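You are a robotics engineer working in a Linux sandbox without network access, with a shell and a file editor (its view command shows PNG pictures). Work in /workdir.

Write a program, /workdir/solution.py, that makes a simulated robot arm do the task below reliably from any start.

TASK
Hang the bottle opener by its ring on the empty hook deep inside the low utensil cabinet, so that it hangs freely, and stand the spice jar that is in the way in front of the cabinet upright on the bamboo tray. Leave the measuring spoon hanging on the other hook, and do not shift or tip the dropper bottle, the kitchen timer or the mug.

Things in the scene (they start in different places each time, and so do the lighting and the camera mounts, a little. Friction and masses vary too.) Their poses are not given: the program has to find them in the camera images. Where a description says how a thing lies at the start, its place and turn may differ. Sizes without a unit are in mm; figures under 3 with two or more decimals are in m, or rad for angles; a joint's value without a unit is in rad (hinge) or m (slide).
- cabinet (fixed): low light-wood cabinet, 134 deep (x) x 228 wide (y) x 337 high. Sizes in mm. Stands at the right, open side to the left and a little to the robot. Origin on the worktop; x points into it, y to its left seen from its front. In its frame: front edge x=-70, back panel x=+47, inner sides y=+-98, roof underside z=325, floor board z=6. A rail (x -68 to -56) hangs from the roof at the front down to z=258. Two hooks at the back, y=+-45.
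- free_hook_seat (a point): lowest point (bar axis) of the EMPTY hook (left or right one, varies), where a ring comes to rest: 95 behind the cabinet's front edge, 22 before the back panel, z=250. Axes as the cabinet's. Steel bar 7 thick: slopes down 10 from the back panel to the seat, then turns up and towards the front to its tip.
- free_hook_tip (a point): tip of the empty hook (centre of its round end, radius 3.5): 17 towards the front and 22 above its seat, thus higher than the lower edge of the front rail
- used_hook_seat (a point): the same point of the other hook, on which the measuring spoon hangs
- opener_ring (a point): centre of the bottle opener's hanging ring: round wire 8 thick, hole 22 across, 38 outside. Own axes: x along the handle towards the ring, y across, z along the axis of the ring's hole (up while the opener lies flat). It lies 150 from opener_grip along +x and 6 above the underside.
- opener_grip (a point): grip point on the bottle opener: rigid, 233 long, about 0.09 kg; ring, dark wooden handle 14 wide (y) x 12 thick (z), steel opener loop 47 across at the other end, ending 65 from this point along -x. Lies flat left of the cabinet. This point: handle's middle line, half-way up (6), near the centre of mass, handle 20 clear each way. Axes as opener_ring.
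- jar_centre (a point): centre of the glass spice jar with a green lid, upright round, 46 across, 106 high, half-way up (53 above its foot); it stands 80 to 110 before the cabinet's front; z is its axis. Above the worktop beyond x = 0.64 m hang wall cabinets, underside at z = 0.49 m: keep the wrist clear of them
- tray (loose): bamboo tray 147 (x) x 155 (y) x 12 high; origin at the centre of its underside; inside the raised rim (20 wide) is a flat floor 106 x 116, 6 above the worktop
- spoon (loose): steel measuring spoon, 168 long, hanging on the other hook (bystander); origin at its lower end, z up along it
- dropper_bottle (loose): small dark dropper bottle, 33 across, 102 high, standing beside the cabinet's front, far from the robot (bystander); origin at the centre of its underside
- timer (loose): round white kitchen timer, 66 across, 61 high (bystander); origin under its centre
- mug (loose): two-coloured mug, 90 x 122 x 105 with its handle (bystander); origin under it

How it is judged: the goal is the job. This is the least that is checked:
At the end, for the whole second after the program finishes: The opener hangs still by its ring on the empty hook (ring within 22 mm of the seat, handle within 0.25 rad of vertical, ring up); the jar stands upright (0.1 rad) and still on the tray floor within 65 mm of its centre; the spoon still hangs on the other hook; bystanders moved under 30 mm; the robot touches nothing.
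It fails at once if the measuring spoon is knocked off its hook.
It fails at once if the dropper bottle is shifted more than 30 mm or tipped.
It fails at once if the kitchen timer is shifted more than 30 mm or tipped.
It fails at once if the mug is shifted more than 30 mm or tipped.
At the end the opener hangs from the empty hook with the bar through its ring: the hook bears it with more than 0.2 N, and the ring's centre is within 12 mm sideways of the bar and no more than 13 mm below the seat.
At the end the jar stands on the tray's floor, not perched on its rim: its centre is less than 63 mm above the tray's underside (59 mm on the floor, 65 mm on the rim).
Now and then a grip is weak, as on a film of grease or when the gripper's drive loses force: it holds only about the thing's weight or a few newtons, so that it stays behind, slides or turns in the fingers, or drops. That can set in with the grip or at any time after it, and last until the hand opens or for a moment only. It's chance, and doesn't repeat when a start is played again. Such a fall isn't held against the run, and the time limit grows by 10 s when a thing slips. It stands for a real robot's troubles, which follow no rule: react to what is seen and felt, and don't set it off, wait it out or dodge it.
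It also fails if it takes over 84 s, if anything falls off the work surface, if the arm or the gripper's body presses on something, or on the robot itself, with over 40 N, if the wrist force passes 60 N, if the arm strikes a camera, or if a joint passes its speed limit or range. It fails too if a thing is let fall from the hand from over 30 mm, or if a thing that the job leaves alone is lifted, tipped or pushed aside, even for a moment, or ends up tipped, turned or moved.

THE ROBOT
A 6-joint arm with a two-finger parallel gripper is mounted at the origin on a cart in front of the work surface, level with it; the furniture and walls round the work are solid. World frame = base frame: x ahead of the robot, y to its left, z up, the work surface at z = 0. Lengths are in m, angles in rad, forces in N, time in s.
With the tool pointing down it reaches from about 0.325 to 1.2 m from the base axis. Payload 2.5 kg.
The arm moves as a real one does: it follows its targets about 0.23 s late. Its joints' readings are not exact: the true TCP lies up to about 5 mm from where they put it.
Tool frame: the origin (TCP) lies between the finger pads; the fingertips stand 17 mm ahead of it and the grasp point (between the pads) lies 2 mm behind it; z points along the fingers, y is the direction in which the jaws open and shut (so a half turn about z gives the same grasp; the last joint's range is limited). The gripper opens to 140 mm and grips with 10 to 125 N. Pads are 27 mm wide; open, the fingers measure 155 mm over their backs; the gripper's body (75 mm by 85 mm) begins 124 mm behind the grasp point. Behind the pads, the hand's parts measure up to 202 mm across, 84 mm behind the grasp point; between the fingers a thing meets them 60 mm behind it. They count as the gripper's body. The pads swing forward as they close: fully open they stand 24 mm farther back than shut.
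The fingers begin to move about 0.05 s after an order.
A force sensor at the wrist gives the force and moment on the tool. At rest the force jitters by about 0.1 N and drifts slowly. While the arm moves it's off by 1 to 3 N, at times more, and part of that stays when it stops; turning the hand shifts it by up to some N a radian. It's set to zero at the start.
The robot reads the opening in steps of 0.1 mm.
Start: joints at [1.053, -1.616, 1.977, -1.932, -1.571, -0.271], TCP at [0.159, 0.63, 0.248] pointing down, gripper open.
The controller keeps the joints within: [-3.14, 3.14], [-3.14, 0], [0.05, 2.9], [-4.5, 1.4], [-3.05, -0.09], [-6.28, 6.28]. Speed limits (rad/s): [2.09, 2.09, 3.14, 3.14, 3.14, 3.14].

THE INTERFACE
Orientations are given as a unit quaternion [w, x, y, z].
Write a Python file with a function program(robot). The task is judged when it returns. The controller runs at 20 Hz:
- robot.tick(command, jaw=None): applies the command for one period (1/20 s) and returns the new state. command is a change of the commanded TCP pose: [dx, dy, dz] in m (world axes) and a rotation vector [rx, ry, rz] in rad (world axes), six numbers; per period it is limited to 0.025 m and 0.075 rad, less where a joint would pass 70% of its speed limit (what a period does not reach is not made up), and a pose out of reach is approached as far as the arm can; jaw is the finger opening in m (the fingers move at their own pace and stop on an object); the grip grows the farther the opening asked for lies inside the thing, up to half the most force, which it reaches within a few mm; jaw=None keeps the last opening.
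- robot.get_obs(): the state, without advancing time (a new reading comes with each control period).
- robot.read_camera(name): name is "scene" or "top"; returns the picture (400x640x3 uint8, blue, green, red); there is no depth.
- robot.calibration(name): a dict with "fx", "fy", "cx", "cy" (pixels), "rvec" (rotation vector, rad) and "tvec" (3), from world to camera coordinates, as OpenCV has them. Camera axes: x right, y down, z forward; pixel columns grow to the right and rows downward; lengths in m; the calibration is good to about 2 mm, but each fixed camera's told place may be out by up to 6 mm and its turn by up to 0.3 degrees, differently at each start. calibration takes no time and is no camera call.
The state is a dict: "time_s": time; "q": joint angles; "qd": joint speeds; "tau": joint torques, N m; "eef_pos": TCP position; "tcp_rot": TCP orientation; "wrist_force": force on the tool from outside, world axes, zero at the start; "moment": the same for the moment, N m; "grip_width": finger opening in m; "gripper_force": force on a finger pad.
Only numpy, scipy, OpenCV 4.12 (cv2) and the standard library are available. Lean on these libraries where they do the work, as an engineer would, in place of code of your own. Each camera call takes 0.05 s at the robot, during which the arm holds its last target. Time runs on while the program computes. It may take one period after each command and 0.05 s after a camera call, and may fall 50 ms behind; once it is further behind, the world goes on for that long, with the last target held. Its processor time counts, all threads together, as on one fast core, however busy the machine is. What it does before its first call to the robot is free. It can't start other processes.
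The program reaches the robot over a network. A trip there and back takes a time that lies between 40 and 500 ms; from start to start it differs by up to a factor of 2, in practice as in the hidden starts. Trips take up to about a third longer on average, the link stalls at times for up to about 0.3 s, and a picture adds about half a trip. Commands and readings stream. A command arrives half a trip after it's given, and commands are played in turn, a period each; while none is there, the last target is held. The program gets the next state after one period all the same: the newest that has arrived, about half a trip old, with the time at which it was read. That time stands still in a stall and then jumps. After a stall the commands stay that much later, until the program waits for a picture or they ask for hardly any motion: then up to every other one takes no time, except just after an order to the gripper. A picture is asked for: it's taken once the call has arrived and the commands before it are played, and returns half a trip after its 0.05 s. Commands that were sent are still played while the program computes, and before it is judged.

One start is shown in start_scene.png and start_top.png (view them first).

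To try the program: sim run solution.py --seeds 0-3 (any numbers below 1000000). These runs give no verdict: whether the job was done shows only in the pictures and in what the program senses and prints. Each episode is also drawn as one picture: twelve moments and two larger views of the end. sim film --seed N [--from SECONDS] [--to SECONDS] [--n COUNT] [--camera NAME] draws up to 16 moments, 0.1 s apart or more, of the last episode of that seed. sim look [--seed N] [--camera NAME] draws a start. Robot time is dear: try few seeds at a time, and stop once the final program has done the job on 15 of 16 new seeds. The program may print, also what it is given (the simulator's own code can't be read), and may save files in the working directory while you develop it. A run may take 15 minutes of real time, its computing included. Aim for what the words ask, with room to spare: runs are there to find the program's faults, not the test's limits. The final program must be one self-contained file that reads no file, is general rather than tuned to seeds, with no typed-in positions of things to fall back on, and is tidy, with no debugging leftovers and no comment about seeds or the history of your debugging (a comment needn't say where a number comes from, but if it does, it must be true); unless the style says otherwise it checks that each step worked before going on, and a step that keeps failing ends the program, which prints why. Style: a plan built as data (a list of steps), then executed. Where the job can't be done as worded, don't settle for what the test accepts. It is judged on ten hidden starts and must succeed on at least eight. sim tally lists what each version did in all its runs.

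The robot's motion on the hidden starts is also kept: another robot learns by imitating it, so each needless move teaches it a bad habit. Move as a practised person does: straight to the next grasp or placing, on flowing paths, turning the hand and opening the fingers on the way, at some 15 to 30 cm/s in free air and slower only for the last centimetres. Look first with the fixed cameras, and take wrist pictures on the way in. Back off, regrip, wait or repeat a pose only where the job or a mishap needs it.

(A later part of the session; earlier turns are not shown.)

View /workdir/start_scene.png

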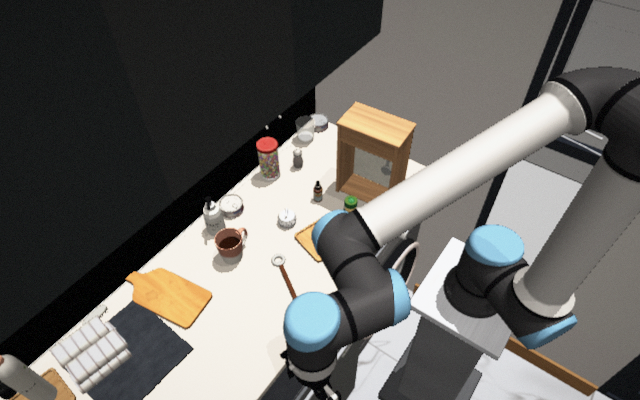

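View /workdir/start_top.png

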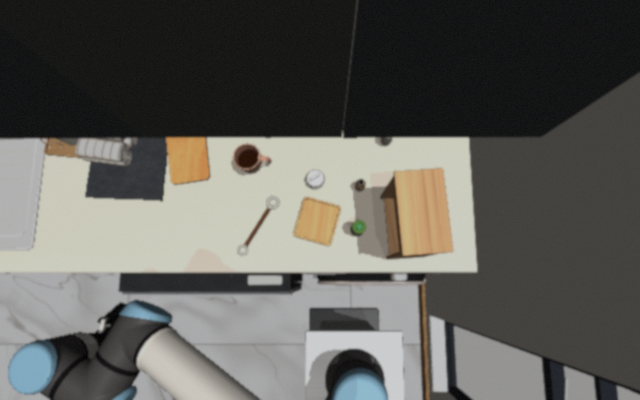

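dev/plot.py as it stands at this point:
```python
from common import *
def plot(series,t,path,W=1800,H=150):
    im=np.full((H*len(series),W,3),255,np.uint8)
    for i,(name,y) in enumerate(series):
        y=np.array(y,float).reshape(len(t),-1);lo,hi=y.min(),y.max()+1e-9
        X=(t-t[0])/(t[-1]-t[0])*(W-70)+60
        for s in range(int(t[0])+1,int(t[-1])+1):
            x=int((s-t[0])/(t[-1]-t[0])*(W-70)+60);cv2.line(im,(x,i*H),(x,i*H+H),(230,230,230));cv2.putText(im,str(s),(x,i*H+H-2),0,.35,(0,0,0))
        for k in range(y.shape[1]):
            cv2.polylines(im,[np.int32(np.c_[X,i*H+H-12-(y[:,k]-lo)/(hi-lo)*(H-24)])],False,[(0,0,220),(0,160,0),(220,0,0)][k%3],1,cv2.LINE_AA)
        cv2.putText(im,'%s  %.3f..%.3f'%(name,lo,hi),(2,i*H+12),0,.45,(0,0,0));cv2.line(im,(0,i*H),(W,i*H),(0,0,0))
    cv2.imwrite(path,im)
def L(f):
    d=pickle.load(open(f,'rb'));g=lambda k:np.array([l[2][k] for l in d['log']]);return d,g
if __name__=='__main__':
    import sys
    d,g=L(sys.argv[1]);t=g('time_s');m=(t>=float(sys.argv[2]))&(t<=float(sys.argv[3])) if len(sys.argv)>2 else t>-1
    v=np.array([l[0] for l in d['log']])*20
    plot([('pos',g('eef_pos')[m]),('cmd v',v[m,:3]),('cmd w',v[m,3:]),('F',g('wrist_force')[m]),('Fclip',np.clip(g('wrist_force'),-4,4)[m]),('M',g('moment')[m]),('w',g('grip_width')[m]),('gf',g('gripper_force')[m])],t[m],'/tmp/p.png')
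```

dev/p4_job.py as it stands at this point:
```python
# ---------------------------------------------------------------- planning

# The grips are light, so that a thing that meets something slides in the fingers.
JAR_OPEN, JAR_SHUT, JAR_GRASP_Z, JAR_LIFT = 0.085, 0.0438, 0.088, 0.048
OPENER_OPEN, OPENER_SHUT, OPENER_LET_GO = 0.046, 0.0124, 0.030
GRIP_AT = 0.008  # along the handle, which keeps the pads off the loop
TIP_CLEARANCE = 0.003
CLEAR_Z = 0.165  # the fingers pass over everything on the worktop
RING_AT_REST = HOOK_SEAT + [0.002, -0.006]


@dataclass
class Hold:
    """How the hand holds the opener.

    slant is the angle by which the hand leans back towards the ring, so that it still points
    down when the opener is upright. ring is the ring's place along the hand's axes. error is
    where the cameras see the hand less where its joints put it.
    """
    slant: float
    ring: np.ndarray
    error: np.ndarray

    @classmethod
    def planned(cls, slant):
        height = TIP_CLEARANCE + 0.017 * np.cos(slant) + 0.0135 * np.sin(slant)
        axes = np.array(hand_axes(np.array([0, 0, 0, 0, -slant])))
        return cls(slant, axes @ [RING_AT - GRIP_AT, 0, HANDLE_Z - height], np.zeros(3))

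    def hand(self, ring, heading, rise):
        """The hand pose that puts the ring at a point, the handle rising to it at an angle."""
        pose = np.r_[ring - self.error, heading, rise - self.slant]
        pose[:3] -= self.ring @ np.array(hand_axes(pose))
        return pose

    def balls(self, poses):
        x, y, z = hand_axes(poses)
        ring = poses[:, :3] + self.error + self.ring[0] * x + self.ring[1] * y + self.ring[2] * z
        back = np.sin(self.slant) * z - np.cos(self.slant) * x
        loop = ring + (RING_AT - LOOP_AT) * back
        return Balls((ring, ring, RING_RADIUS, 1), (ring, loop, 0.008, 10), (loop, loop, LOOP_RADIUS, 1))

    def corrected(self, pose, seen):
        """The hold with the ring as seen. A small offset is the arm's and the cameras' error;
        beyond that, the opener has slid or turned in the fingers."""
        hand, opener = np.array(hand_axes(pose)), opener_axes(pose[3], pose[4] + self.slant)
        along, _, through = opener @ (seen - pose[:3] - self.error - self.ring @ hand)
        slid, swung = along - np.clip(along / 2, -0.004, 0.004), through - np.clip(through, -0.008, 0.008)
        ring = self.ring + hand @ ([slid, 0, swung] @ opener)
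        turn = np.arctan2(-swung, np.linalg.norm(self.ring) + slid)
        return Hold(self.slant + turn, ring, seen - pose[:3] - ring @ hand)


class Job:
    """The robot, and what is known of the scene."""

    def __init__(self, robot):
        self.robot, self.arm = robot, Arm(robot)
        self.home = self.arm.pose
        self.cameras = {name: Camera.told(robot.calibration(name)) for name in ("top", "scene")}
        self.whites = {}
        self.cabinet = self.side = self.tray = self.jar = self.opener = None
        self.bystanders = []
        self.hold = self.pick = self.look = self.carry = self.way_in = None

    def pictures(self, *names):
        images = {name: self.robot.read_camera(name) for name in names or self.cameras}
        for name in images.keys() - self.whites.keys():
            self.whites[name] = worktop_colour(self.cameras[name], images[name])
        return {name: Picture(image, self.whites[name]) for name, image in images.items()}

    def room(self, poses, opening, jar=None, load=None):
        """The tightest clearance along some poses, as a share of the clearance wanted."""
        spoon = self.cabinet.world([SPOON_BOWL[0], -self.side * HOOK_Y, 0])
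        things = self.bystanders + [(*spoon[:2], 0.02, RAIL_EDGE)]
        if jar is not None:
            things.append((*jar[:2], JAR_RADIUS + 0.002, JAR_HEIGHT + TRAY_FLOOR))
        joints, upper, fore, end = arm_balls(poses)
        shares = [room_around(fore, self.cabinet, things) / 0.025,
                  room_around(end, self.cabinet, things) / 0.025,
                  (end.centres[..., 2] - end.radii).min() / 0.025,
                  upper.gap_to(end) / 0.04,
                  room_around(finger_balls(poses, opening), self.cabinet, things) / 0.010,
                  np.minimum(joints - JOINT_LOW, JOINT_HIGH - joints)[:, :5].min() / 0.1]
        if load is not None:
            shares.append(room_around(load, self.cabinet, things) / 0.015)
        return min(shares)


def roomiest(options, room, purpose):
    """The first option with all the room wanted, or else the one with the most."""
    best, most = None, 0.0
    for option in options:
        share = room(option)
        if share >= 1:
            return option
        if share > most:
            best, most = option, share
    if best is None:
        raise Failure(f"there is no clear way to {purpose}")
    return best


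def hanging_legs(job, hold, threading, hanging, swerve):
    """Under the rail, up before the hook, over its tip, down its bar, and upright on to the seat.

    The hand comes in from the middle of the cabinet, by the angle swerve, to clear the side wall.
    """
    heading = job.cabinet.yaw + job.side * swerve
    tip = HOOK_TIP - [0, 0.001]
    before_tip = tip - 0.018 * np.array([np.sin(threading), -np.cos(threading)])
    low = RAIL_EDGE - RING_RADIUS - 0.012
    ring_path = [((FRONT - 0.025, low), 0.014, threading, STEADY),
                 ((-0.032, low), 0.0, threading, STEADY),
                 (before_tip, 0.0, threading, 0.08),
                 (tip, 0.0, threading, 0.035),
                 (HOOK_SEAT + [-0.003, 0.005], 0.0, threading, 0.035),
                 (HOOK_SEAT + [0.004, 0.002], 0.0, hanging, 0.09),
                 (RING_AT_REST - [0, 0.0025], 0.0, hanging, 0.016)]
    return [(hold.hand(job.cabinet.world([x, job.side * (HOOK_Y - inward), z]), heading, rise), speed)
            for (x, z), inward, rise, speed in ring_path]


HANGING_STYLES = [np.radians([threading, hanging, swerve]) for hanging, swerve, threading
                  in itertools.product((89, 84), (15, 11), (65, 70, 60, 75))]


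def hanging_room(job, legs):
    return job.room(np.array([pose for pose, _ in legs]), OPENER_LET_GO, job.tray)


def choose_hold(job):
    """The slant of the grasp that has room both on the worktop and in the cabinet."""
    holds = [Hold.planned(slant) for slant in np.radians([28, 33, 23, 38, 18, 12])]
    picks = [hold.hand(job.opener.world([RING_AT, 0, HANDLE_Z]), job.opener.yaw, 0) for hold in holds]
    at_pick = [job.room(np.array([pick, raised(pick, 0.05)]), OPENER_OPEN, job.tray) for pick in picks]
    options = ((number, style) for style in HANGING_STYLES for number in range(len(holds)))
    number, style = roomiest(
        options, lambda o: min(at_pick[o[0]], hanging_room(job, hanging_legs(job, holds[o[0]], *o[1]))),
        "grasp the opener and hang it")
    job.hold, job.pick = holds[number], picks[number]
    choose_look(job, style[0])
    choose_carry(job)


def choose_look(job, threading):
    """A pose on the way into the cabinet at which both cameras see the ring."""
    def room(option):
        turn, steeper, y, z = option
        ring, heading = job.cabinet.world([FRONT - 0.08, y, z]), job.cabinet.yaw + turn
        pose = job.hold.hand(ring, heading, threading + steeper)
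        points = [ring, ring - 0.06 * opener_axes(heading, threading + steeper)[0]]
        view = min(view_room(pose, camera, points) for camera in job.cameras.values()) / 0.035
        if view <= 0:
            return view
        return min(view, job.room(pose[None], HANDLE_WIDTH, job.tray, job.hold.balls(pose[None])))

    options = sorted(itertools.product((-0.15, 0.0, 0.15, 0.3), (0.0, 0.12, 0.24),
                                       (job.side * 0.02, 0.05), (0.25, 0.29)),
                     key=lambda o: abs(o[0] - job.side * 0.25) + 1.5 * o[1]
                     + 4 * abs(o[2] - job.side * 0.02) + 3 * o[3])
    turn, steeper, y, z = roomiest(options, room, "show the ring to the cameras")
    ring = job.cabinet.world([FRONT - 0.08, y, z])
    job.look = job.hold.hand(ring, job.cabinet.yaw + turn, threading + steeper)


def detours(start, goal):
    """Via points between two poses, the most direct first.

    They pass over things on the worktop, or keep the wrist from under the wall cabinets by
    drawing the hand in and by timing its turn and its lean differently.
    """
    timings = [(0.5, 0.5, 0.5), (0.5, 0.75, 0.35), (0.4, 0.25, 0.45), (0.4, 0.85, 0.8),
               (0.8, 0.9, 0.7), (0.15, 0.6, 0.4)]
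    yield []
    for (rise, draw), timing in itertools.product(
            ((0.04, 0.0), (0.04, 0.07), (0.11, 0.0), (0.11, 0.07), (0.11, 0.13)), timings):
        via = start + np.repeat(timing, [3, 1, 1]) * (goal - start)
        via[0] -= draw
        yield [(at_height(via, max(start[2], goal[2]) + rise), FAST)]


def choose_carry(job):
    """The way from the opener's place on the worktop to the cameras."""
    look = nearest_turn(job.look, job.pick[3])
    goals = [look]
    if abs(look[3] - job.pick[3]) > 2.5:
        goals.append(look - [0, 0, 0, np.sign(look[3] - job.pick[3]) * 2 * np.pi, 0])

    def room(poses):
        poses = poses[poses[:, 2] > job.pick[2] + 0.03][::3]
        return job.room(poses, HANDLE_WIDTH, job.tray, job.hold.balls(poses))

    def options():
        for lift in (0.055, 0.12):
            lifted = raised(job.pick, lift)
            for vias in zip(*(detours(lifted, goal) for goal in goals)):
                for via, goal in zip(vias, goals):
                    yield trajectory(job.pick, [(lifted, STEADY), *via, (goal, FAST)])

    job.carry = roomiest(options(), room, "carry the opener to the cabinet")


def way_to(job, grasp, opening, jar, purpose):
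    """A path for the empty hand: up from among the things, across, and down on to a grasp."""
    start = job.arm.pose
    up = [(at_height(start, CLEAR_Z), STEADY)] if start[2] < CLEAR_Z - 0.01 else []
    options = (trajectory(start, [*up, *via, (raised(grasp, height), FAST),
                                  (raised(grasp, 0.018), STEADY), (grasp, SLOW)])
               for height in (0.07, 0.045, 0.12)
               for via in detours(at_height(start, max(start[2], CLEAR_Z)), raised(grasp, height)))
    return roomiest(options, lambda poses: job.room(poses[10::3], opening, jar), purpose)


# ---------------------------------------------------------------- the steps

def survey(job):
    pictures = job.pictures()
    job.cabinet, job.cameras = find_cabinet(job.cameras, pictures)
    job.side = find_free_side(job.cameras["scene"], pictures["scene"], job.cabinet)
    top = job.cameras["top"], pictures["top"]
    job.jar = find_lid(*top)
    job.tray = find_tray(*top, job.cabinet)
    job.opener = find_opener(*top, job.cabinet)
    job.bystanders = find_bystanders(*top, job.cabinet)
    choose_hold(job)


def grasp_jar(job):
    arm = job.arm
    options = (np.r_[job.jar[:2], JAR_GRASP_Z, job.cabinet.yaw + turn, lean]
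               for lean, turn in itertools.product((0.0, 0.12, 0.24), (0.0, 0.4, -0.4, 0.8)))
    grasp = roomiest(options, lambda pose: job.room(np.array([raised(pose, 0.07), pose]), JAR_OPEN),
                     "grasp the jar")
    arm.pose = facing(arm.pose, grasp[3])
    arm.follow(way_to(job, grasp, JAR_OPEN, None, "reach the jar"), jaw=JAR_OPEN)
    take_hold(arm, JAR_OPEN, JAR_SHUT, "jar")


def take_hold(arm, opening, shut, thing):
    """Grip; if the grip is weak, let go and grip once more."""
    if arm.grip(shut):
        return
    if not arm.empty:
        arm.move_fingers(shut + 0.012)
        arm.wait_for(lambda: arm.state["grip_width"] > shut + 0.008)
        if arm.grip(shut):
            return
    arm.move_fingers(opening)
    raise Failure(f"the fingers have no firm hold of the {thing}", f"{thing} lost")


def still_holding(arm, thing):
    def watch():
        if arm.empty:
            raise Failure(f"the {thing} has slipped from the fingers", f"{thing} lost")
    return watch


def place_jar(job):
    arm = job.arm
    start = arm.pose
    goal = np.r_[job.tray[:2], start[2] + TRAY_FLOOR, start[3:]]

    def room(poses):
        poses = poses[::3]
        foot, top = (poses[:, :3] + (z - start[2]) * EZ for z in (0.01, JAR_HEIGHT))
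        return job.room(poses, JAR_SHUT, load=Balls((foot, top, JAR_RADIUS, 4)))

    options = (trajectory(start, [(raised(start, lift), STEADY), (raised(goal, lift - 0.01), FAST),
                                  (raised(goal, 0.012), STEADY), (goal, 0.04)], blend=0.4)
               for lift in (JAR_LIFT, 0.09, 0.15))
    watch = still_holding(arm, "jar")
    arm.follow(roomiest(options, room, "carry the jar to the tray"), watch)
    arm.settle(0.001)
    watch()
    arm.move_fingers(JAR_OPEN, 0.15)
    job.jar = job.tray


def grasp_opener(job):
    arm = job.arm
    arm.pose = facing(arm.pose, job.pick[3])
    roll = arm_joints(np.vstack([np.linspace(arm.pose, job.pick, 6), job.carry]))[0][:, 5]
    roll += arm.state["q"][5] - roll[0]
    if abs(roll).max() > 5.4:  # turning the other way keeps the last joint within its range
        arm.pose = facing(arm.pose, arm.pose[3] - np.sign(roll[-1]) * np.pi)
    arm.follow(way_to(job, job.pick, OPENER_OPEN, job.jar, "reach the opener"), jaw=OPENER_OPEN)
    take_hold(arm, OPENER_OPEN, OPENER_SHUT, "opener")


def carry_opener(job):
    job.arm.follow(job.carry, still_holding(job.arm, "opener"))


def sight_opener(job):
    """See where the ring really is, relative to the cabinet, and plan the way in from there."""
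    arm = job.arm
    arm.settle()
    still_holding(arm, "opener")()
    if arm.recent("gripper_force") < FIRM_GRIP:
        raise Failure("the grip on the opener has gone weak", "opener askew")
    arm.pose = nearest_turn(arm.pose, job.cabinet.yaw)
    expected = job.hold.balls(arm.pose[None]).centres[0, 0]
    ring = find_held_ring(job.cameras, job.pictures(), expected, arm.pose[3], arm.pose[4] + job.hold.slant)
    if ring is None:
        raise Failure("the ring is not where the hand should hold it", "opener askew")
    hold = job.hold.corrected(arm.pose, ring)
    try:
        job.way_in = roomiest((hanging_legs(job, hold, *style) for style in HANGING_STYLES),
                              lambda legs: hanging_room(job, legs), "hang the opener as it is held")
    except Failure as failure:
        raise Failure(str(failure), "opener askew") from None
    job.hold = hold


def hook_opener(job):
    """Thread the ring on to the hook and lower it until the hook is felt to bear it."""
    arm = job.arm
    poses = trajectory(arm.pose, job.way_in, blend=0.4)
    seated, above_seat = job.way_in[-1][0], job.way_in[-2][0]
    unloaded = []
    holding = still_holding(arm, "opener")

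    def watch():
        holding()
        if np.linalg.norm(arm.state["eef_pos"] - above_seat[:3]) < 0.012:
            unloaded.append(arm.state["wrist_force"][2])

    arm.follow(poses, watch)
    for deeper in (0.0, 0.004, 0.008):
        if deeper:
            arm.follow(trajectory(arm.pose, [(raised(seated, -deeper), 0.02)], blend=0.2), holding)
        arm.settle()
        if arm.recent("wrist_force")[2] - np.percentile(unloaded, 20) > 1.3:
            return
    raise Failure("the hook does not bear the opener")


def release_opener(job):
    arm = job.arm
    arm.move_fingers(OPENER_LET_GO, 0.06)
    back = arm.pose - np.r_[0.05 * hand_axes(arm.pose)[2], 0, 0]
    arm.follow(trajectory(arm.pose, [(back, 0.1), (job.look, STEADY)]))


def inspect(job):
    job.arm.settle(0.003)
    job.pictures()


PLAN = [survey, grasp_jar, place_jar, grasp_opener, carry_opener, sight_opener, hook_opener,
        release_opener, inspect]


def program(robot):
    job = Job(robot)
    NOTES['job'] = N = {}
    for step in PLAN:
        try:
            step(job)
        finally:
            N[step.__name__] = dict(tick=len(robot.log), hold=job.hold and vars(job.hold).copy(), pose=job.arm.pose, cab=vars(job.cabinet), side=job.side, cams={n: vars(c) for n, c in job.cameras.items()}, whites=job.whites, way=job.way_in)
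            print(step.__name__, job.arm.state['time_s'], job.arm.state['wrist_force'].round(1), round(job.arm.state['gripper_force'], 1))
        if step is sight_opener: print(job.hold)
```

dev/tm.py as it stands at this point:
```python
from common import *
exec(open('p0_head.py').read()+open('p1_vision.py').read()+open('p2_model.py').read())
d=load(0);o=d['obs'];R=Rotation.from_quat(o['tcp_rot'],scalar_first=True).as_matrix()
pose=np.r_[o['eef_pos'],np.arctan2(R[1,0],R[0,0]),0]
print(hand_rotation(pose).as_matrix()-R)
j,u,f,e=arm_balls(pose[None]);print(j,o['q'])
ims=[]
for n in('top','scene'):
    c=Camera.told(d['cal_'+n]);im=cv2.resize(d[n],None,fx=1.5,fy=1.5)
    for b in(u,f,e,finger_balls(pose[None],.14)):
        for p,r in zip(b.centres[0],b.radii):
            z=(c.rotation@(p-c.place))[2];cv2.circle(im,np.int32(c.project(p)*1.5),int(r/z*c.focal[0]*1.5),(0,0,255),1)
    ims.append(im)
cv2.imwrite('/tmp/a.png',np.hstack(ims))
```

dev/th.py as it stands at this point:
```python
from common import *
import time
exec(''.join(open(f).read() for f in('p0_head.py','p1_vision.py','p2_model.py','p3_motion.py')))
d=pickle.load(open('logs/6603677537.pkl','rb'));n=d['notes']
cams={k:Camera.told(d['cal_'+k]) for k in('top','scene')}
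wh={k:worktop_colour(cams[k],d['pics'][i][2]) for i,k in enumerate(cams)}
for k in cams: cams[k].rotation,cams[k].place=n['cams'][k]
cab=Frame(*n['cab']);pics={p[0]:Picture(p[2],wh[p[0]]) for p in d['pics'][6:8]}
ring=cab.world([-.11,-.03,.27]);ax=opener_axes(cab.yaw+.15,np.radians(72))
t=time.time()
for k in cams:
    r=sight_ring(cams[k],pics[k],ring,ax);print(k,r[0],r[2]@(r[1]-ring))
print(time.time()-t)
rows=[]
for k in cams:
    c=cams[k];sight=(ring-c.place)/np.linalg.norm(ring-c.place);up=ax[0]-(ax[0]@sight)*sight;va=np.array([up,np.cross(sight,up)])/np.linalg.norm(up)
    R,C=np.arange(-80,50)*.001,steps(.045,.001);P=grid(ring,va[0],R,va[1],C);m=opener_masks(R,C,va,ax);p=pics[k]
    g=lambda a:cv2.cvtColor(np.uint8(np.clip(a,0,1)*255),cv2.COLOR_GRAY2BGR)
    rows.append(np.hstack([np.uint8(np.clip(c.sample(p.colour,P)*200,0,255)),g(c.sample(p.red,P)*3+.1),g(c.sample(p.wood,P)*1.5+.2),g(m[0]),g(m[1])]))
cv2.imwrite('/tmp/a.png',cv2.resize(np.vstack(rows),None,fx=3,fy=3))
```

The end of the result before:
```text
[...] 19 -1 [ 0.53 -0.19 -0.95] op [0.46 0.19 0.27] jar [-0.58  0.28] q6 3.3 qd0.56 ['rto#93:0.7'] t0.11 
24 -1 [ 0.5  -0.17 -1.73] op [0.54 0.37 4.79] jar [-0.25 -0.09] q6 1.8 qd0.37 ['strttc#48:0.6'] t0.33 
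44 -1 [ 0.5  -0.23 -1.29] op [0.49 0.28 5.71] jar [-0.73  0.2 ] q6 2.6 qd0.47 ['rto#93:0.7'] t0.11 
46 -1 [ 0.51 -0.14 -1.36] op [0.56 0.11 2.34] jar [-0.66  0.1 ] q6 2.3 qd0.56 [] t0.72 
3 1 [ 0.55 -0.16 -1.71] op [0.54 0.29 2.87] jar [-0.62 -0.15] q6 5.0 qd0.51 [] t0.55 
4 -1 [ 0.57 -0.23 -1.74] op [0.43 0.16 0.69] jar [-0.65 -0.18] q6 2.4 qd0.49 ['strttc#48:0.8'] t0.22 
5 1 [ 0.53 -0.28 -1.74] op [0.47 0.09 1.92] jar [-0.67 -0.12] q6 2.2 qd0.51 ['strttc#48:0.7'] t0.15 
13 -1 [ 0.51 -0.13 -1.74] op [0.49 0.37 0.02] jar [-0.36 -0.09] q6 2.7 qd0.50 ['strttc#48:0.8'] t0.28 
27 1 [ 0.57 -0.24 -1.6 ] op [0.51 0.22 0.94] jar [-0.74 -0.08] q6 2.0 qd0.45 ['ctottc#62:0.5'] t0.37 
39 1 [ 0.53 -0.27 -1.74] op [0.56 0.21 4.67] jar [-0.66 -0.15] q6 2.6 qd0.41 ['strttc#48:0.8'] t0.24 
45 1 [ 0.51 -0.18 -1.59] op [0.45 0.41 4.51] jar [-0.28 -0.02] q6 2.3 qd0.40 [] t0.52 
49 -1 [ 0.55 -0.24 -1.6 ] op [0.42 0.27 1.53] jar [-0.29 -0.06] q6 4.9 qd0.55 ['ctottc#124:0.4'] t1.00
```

```bash
cd /workdir/dev; python3 - <<'E'
s=open('p4_job.py').read()
s=s.replace('''        for lift in (0.055, 0.12):
            lifted = raised(job.pick, lift)
''','''        for lifted in poses_above(job.pick):
''')
a=s.index("    options = (trajectory(start, [*up");b=s.index("    return roomiest(options, lambda poses: job.room(poses[10")
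s=s[:a]+'''    options = (trajectory(start, [*up, *via, (above, FAST), (raised(grasp, 0.018), STEADY), (grasp, SLOW)])
               for above in poses_above(grasp)
               for via in detours(at_height(start, max(start[2], CLEAR_Z)), above))
'''+s[b:]
s=s.replace('''def choose_carry(job):''','''def poses_above(grasp):
    """Where to come down from or lift to: leaning as at the grasp, or less to spare the wrist."""
    return [raised(grasp, height) * [1, 1, 1, 1, lean]
            for height, lean in ((0.065, 1.0), (0.065, 0.3), (0.13, 0.3))]


def choose_carry(job):''')
s=s.replace("((0.04, 0.0), (0.04, 0.07), (0.11, 0.0), (0.11, 0.07), (0.11, 0.13)), timings)","((0.04, 0.0), (0.04, 0.07), (0.11, 0.0), (0.11, 0.09)), timings)")
open('p4_job.py','w').write(s)
E
for k in 1 2 3 4; do OMP_NUM_THREADS=1 python3 fake3.py $k 50 > /tmp/o$k & done; wait; cat /tmp/o[1-4] | grep -E "rto|ctott|FAIL"
cat p[0-4]*.py rec.py > exp2.py; cd ..; sim run dev/exp2.py --seeds 0-1
```

```text
10 -1 [ 0.57 -0.21 -1.69] op [0.57 0.21 3.12] jar [-0.62 -0.19] q6 4.7 qd0.50 ['ctottc#75:0.8'] t0.60 
4 -1 [ 0.51 -0.18 -1.41] op [0.59 0.31 2.33] jar [-0.27 -0.05] q6 2.2 qd0.46 ['ctottc#150:0.3'] t0.87 
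15 -1 [ 0.53 -0.14 -1.61] op [0.56 0.28 3.33] jar [-0.28 -0.03] q6 1.8 qd0.52 ['ctottc#75:0.5'] t0.64 
39 -1 [ 0.51 -0.17 -1.56] op [0.51 0.28 5.78] jar [-0.28 -0.03] q6 2.5 qd0.47 ['ctottc#75:0.8'] t0.91 
46 -1 [ 0.51 -0.14 -1.36] op [0.56 0.11 2.34] jar [-0.66  0.1 ] q6 2.3 qd0.56 ['ctottc#150:0.8'] t1.12 
3 1 [ 0.55 -0.16 -1.71] op [0.54 0.29 2.87] jar [-0.62 -0.15] q6 5.0 qd0.51 ['ctottc#75:0.8'] t1.05 
20 -1 [ 0.54 -0.23 -1.62] op [0.59 0.2  3.12] jar [-0.29 -0.06] q6 2.0 qd0.53 ['ctottc#75:0.7'] t0.61 
49 -1 [ 0.55 -0.24 -1.6 ] op [0.42 0.27 1.53] jar [-0.29 -0.06] q6 4.9 qd0.53 ['ctottc#150:0.4'] t1.18 
seed 0: ran (13.66 s, 0.2 s of it while the program computed)
  peaks (forces smoothed over 0.04 s; joint_speed as a share of its limit): {'wrist_N': 11.54, 'joint_speed': 0.37}
  printed:
    survey 0.0 [0. 0. 0.] 0.0
    grasp_jar 4.8917 [-1.3  0.4  3. ] 14.7
    place_jar 8.8 [-0.7  0.1 -0.1] 0.0
    grasp_opener 11.65 [-2.  -0.3  6.4] 13.4
    carry_opener 12.225 [-0.8 -0.1  0.6] 0.0
    Traceback (most recent call last):
      File "/workdir/dev/exp2.py", line 1081, in program
        try: _program(r)
             ~~~~~~~~^^^
      File "/workdir/dev/exp2.py", line 1060, in program
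        step(job)
        ~~~~^^^^^
      File "/workdir/dev/exp2.py", line 992, in carry_opener
        job.arm.follow(job.carry, still_holding(job.arm, "opener"))
        ~~~~~~~~~~~~~~^^^^^^^^^^^^^^^^^^^^^^^^^^^^^^^^^^^^^^^^^^^^^
      File "/workdir/dev/exp2.py", line 661, in follow
        watch()
        ~~~~~^^
      File "/workdir/dev/exp2.py", line 955, in watch
        raise Failure(f"the {thing} has slipped from the fingers", f"{thing} lost")
    program.Failure: the opener has slipped from the fingers
    
    LOG /workdir/dev/logs/7176094601.pkl
seed 1: ran (22.61 s, 0.25 s of it while the program computed)
  peaks (forces smoothed over 0.04 s; joint_speed as a share of its limit): {'wrist_N': 7.57, 'joint_speed': 0.52}
  printed:
    survey 0.0 [0. 0. 0.] 0.0
    grasp_jar 4.9333 [-0.1  1.1  2.7] 14.2
    place_jar 7.3333 [0.3 0.7 0.2] 0.0
    grasp_opener 10.1833 [-1.1  0.4  6.1] 14.2
    carry_opener 13.2833 [-0.8  2.7 -2.4] 14.0
    sight_opener 13.775 [-1.6  2.1 -2.2] 14.0
    Hold(slant=np.float64(0.4886921905584123), ring=array([ 1.17597101e-01,  5.87267857e-20, -4.17471204e-02]), error=array([ 0.00546228, -0.00185653, -0.00474493]))
    hook_opener 18.5083 [-1.6  0.9 -0.9] 14.0
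    release_opener 20.7583 [-2.1  1.8 -1.3] 0.0
    inspect 21.0083 [-1.6  2.4 -0.7] 0.0
    LOG /workdir/dev/logs/7176286727.pkl
seed 0 drawn, picture: /workdir/pics/film_15_0.png
seed 1 drawn, picture: /workdir/pics/film_15_1.png
2 run
```

View /workdir/pics/film_15_1.png

```bash
cd /workdir/dev; python3 plot.py logs/7176286727.pkl 9 22; cp /tmp/p.png /tmp/p1.png; python3 -c "
from plot import *
d,g=L('logs/7176094601.pkl')
cmd=d['obs']['eef_pos']+np.cumsum([l[0][:3] for l in d['log']],0)
for i in range(len(cmd)-28,len(cmd)):print(i,g('time_s')[i].round(2),(cmd[i]*1e3).round(1),(g('eef_pos')[i]*1e3).round(1),g('wrist_force')[i].round(1),g('grip_width')[i].round(4),g('gripper_force')[i].round(2))
"; cd ..; sim film --seed 0 --from 11.2 --to 13.2 --n 8 --camera scene
```

View /tmp/p1.png

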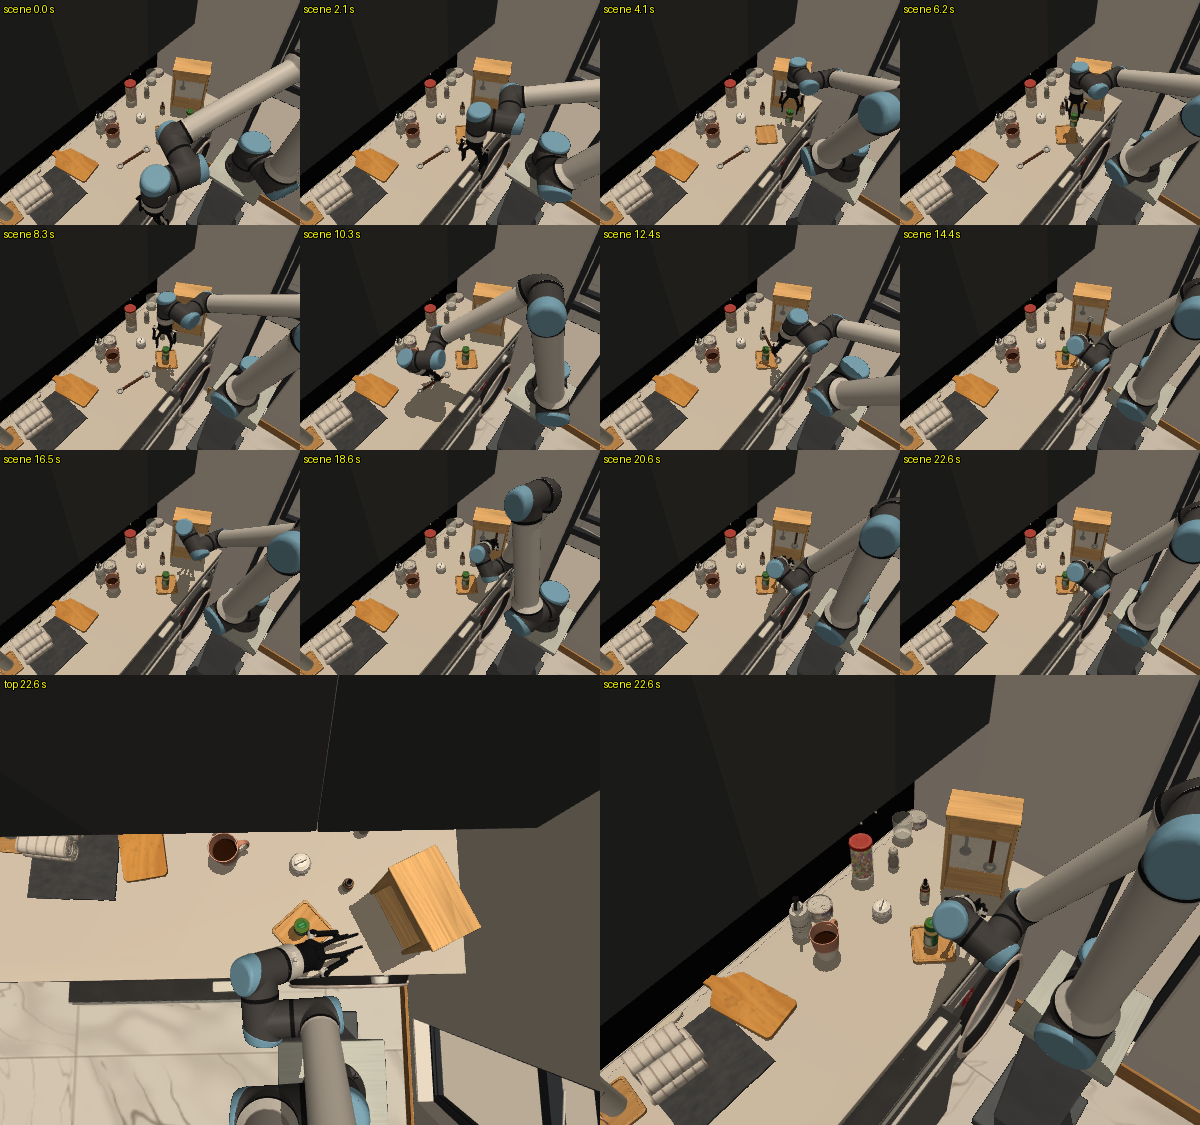

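```text
207 10.9 [535.1 314.2  26. ] [535.1 315.3  45.1] [-0.1 -0.6  0.3] 0.046 0.0
208 10.94 [535.1 314.2  25.2] [535.2 315.   41.8] [-0.4 -0.6  0.2] 0.046 0.0
209 11.0 [535.1 314.2  24.7] [535.2 314.7  37.8] [-0.5 -0.2  0.1] 0.046 0.0
210 11.03 [535.1 314.2  24.4] [535.1 314.5  35.8] [-0.6 -0.6  0.8] 0.046 0.0
211 11.08 [535.1 314.2  24.3] [535.1 314.4  33.1] [-0.8 -0.5 -0.1] 0.046 0.0
212 11.14 [535.1 314.2  24.3] [535.1 314.3  30.6] [-1.4 -0.1  0.8] 0.046 0.0
213 11.2 [535.1 314.2  24.3] [535.1 314.3  28.6] [-1.2  0.4  0.3] 0.046 0.0
214 11.25 [535.1 314.2  24.3] [535.1 314.3  27.4] [-0.8  0.1  0.7] 0.046 0.0
215 11.3 [535.1 314.2  24.3] [535.1 314.2  26.4] [-1.1 -0.3  0.8] 0.041 0.0
216 11.34 [535.1 314.2  24.3] [535.1 314.2  25.9] [-1.   0.1  0.5] 0.0359 0.0
217 11.39 [535.1 314.2  24.3] [535.1 314.2  25.4] [-0.9 -0.   0.8] 0.0303 0.0
218 11.45 [535.1 314.2  24.3] [535.1 314.2  25. ] [-0.9 -0.   0.5] 0.0242 0.0
219 11.5 [535.1 314.2  24.3] [535.1 314.2  24.8] [-0.9  0.1  0.4] 0.0185 0.0
220 11.52 [535.1 314.2  24.3] [535.1 314.2  24.7] [-1.9  0.5  0.5] 0.0157 0.11
221 11.58 [535.1 314.2  24.3] [535.2 314.3  24.7] [-1.8 -0.4  5. ] 0.0129 13.16
222 11.65 [535.1 314.2  24.3] [535.3 314.3  24.7] [-2.  -0.3  6.4] 0.0129 13.38
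223 11.68 [535.1 314.2  24.6] [535.3 314.3  24.7] [-2.3 -0.6  6.8] 0.0129 13.42
224 11.73 [535.1 314.2  25.5] [535.3 314.3  24.7] [ 0.3 -0.7  1.4] 0.0129 13.1
225 11.8 [535.1 314.2  27.3] [535.3 314.2  24.5] [-0.1  0.1  2.2] 0.0129 13.31
226 11.84 [535.1 314.2  30.3] [535.3 314.2  24.5] [-0.5  0.1  1.3] 0.0131 11.7
227 11.9 [535.1 314.2  34.8] [535.2 314.2  24.6] [-0.4 -0.   0.2] 0.0137 4.26
228 11.94 [535.1 314.2  40.5] [535.1 314.2  24.7] [-0.3  0.2  0.2] 0.0137 3.99
229 12.0 [535.1 314.2  47.1] [535.  314.2  25.4] [-0.4 -0.2 -0.2] 0.0137 3.79
230 12.04 [535.1 314.2  54.3] [535.  314.2  26.4] [-0.7 -0.1 -0.2] 0.0137 3.47
231 12.09 [535.1 314.   61.8] [535.  314.2  28.2] [-0.2  0.2 -0.2] 0.0137 2.65
232 12.15 [535.  313.1  68.9] [535.  314.2  31.6] [-0.  -0.2 -0.3] 0.0132 1.41
233 12.2 [534.6 310.9  75.4] [535.  314.2  35.4] [-0.6 -0.5  0.8] 0.0124 0.0
234 12.22 [534.  306.8  81.1] [535.  314.2  37.7] [-0.8 -0.1  0.6] 0.0124 0.0
picture: /workdir/pics/part_0_0.png
```

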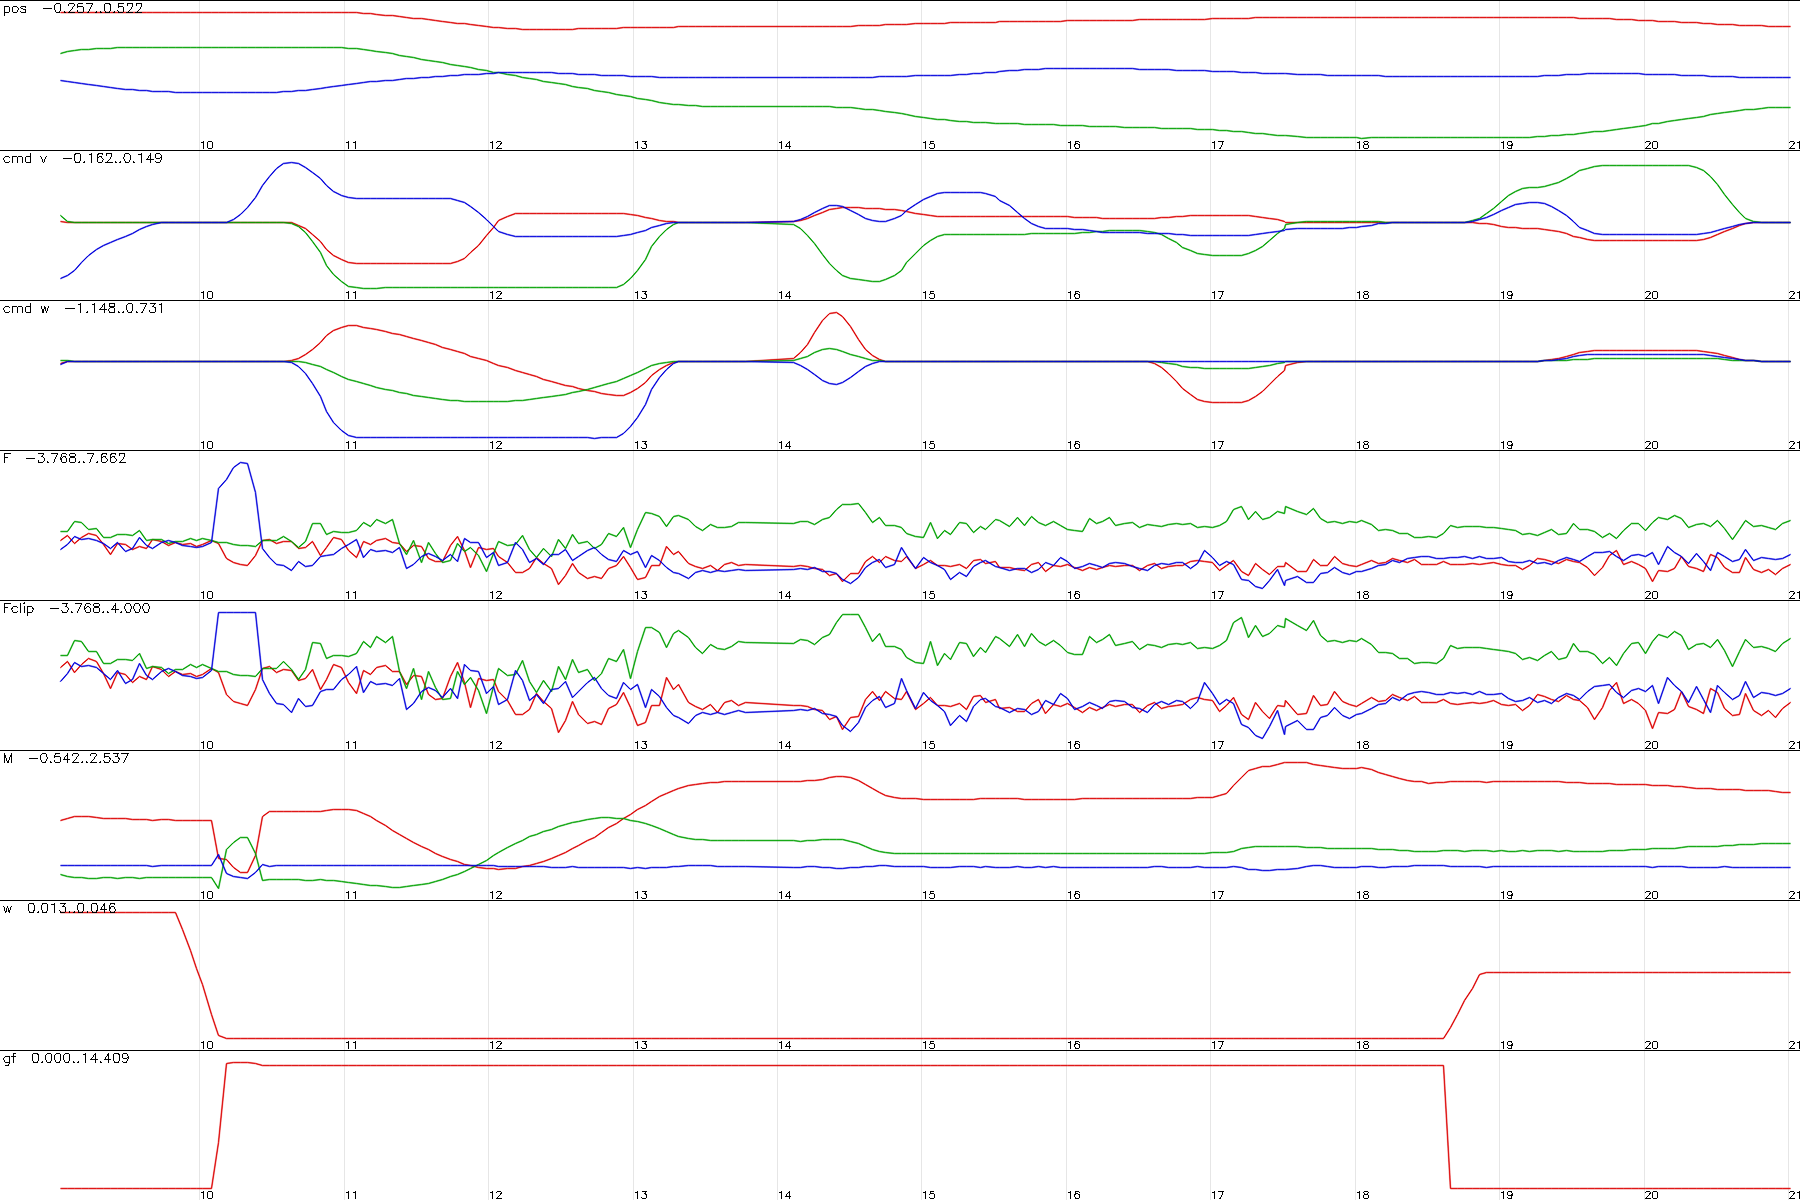

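```bash
cd /workdir/dev; cat > hook.py <<'E'
from plot import *
import sys
exec(''.join(open(f).read() for f in('p0_head.py','p1_vision.py','p2_model.py','p3_motion.py','p4_job.py')))
def an(f,show=True):
    d,g=L(f);N=d['notes']['job'];a,b=N['sight_opener']['tick'],N.get('release_opener',N['hook_opener'])['tick'];h=Hold(**N['sight_opener']['hold']);cab=Frame(**N['survey']['cab']);side=N['survey']['side']
    R=Rotation.from_quat(g('tcp_rot'),scalar_first=True).as_matrix();z=R[:,:,2]
    x0=hand_axes(N['sight_opener']['pose'])[0];sg=np.sign(R[a-1,:,0]@x0)
    ring=cab.local(g('eef_pos')+h.error+R@(h.ring*[sg,sg,1]))*1e3
    M=g('moment');basis=np.cross(z,-EZ);k=M[a-1]@basis[a-1]/(basis[a-1]@basis[a-1]);M=(M-k*basis)@cab.axes.T;F=g('wrist_force')@cab.axes.T
    rise=np.degrees(np.arccos(-z[:,2])+h.slant)
    if show:
      print('k',k,'side',side,'err',(cab.axes@h.error*1e3).round(1))
      for i in range(a+20,min(b,a+112),2):print(i-a,g('time_s')[i].round(2),ring[i].round(1),rise[i].round(0),'F',F[i].round(1),'M',M[i].round(2),g('gripper_force')[i].round(1))
    return ring[a:b],rise[a:b],F[a:b],M[a:b],g('gripper_force')[a:b]
if __name__=='__main__': an(sys.argv[1])
E
python3 hook.py logs/7176286727.pkl
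```

```text
k 2.7804652877486213 side -1 err [ 4.   4.1 -4.7]
20 15.11 [-48.1 -40.7 228.8] 65.0 F [-1.4 -1.3 -1.7] M [-0.02 -0.04 -0.03] 14.0
22 15.2 [-39.2 -42.6 231.8] 65.0 F [-1.7 -1.2 -3. ] M [-0.01 -0.03 -0.03] 14.0
24 15.31 [-31.6 -43.9 237.2] 65.0 F [-2.7 -0.9 -2.7] M [-0.   -0.02 -0.03] 14.0
26 15.41 [-26.4 -44.4 243.3] 65.0 F [-2.1 -0.3 -1.4] M [-0.   -0.   -0.03] 14.0
28 15.51 [-22.2 -44.7 250.1] 65.0 F [-2.8 -0.2 -1.9] M [-0.    0.01 -0.04] 14.0
30 15.61 [-18.4 -44.8 257.1] 65.0 F [-2.5 -0.9 -2.2] M [ 0.    0.   -0.04] 14.0
32 15.71 [-15.  -44.8 263.7] 65.0 F [-2.6 -1.1 -2. ] M [-0.   -0.04 -0.03] 14.0
34 15.81 [-11.9 -44.9 269. ] 65.0 F [-2.6 -0.3 -2.1] M [ 0.   -0.02 -0.03] 14.0
36 15.91 [ -8.8 -44.9 272.6] 65.0 F [-2.8 -0.6 -1.7] M [-0.01 -0.02 -0.03] 14.0
38 16.01 [ -5.7 -44.9 274.2] 65.0 F [-2.1 -0.8 -1.3] M [-0.01 -0.02 -0.03] 14.0
40 16.11 [ -2.6 -45.  274.4] 65.0 F [-2.2 -1.4 -1.8] M [-0.   -0.01 -0.03] 14.0
42 16.21 [  0.5 -45.  273.6] 65.0 F [-2.8 -1.  -1.8] M [-0.   -0.01 -0.03] 14.0
44 16.3 [  3.3 -45.  272.5] 65.0 F [-3.1 -0.4 -1.5] M [-0.01 -0.   -0.04] 14.0
46 16.4 [  6.2 -45.  270.8] 65.0 F [-2.6 -0.7 -1.5] M [ 0.   -0.01 -0.03] 14.0
48 16.51 [  9.1 -45.  268.6] 65.0 F [-2.5 -1.2 -2. ] M [-0.   -0.   -0.03] 14.0
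50 16.61 [ 11.6 -45.  266.2] 65.0 F [-2.4 -0.6 -1.7] M [-0.   -0.   -0.03] 14.0
52 16.71 [ 14.  -45.  263.8] 65.0 F [-2.6 -0.8 -1.7] M [-0.01  0.   -0.03] 14.0
54 16.8 [ 16.2 -45.  261.5] 65.0 F [-2.6 -0.7 -1.5] M [-0.01 -0.01 -0.03] 14.0
56 16.91 [ 18.7 -44.9 259.3] 66.0 F [-2.1 -0.4 -1.5] M [ 0.   -0.01 -0.03] 14.0
58 17.01 [ 21.1 -44.8 257.8] 67.0 F [-2.2 -0.6 -1. ] M [-0.02 -0.03 -0.03] 14.0
60 17.11 [ 23.4 -44.7 256.9] 69.0 F [-2.8 -0.6 -1.4] M [-0.01 -0.03 -0.03] 14.0
62 17.21 [ 25.6 -44.3 256.3] 72.0 F [-4.3 -0.5 -3. ] M [ 0.06  0.28 -0.05] 14.0
64 17.31 [ 27.5 -43.9 255.8] 75.0 F [-3.6 -0.1 -3.6] M [ 0.08  0.4  -0.1 ] 14.0
66 17.41 [ 29.  -43.4 255.3] 78.0 F [-3.5 -1.2 -3.1] M [ 0.07  0.32 -0.11] 14.0
68 17.51 [ 30.1 -43.1 254.4] 82.0 F [-3.5 -0.4 -3.5] M [ 0.07  0.32 -0.09] 14.0
70 17.6 [ 30.4 -43.2 253.4] 84.0 F [-3.8 -0.7 -2.7] M [ 0.07  0.26 -0.06] 14.0
72 17.71 [ 30.  -43.7 251.7] 87.0 F [-3.6  0.4 -3.2] M [0.06 0.14 0.01] 14.0
74 17.81 [ 29.4 -44.2 250.3] 88.0 F [-2.7 -0.6 -2.4] M [ 0.02  0.05 -0.02] 14.0
76 17.91 [ 28.8 -44.6 248.8] 88.0 F [-2.6 -0.5 -2.4] M [ 0.01  0.   -0.04] 14.0
78 18.01 [ 28.3 -44.8 247.5] 89.0 F [-2.8 -0.7 -2.3] M [ 0.   -0.   -0.03] 14.0
80 18.11 [ 28.  -44.9 246. ] 89.0 F [-2.3 -0.3 -2. ] M [-0.01 -0.04 -0.03] 14.0
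82 18.21 [ 27.6 -45.  244.5] 89.0 F [-2.  -0.7 -1.7] M [-0.03 -0.16 -0.03] 14.0
84 18.31 [ 27.4 -45.  243.3] 89.0 F [-1.6 -0.6 -1.5] M [-0.06 -0.26 -0.01] 14.0
86 18.41 [ 27.2 -45.  242.5] 89.0 F [-1.2 -0.7 -1. ] M [-0.08 -0.34  0.01] 14.0
88 18.51 [ 27.1 -45.  242. ] 89.0 F [-1.5 -1.1 -0.9] M [-0.08 -0.37  0.02] 14.0
90 18.61 [ 27.1 -45.  241.7] 89.0 F [-1.6 -0.8 -1.1] M [-0.09 -0.35  0.01] 14.0
92 18.71 [ 27.1 -45.  241.6] 89.0 F [-2.3 -0.8 -1. ] M [-0.08 -0.34 -0.03] 0.0
94 18.81 [ 27.  -45.  241.5] 89.0 F [-2.3 -0.6 -1.1] M [-0.08 -0.34 -0.03] 0.0
96 18.91 [ 27.  -45.  241.5] 89.0 F [-2.3 -0.7 -1.1] M [-0.08 -0.34 -0.03] 0.0
98 19.01 [ 26.8 -44.9 241.6] 89.0 F [-2.2 -0.8 -1. ] M [-0.09 -0.34 -0.03] 0.0
100 19.11 [ 25.8 -44.7 242.2] 89.0 F [-2.  -1.  -1.5] M [-0.08 -0.34 -0.03] 0.0
102 19.21 [ 23.2 -44.  243.6] 89.0 F [-1.8 -1.1 -1.3] M [-0.07 -0.35 -0.02] 0.0
104 19.31 [ 18.5 -42.6 246.3] 89.0 F [-1.7 -0.5 -1.4] M [-0.08 -0.33 -0.02] 0.0
106 19.41 [ 12.1 -40.9 250. ] 89.0 F [-1.6 -0.9 -1.3] M [-0.07 -0.34 -0.03] 0.0
108 19.51 [  4.6 -38.8 254.1] 89.0 F [-2.5 -0.4 -1.2] M [-0.08 -0.36 -0.02] 0.0
110 19.61 [ -3.9 -36.7 257.8] 89.0 F [-2.2 -1.  -0.9] M [-0.08 -0.37 -0.01] 0.0
```

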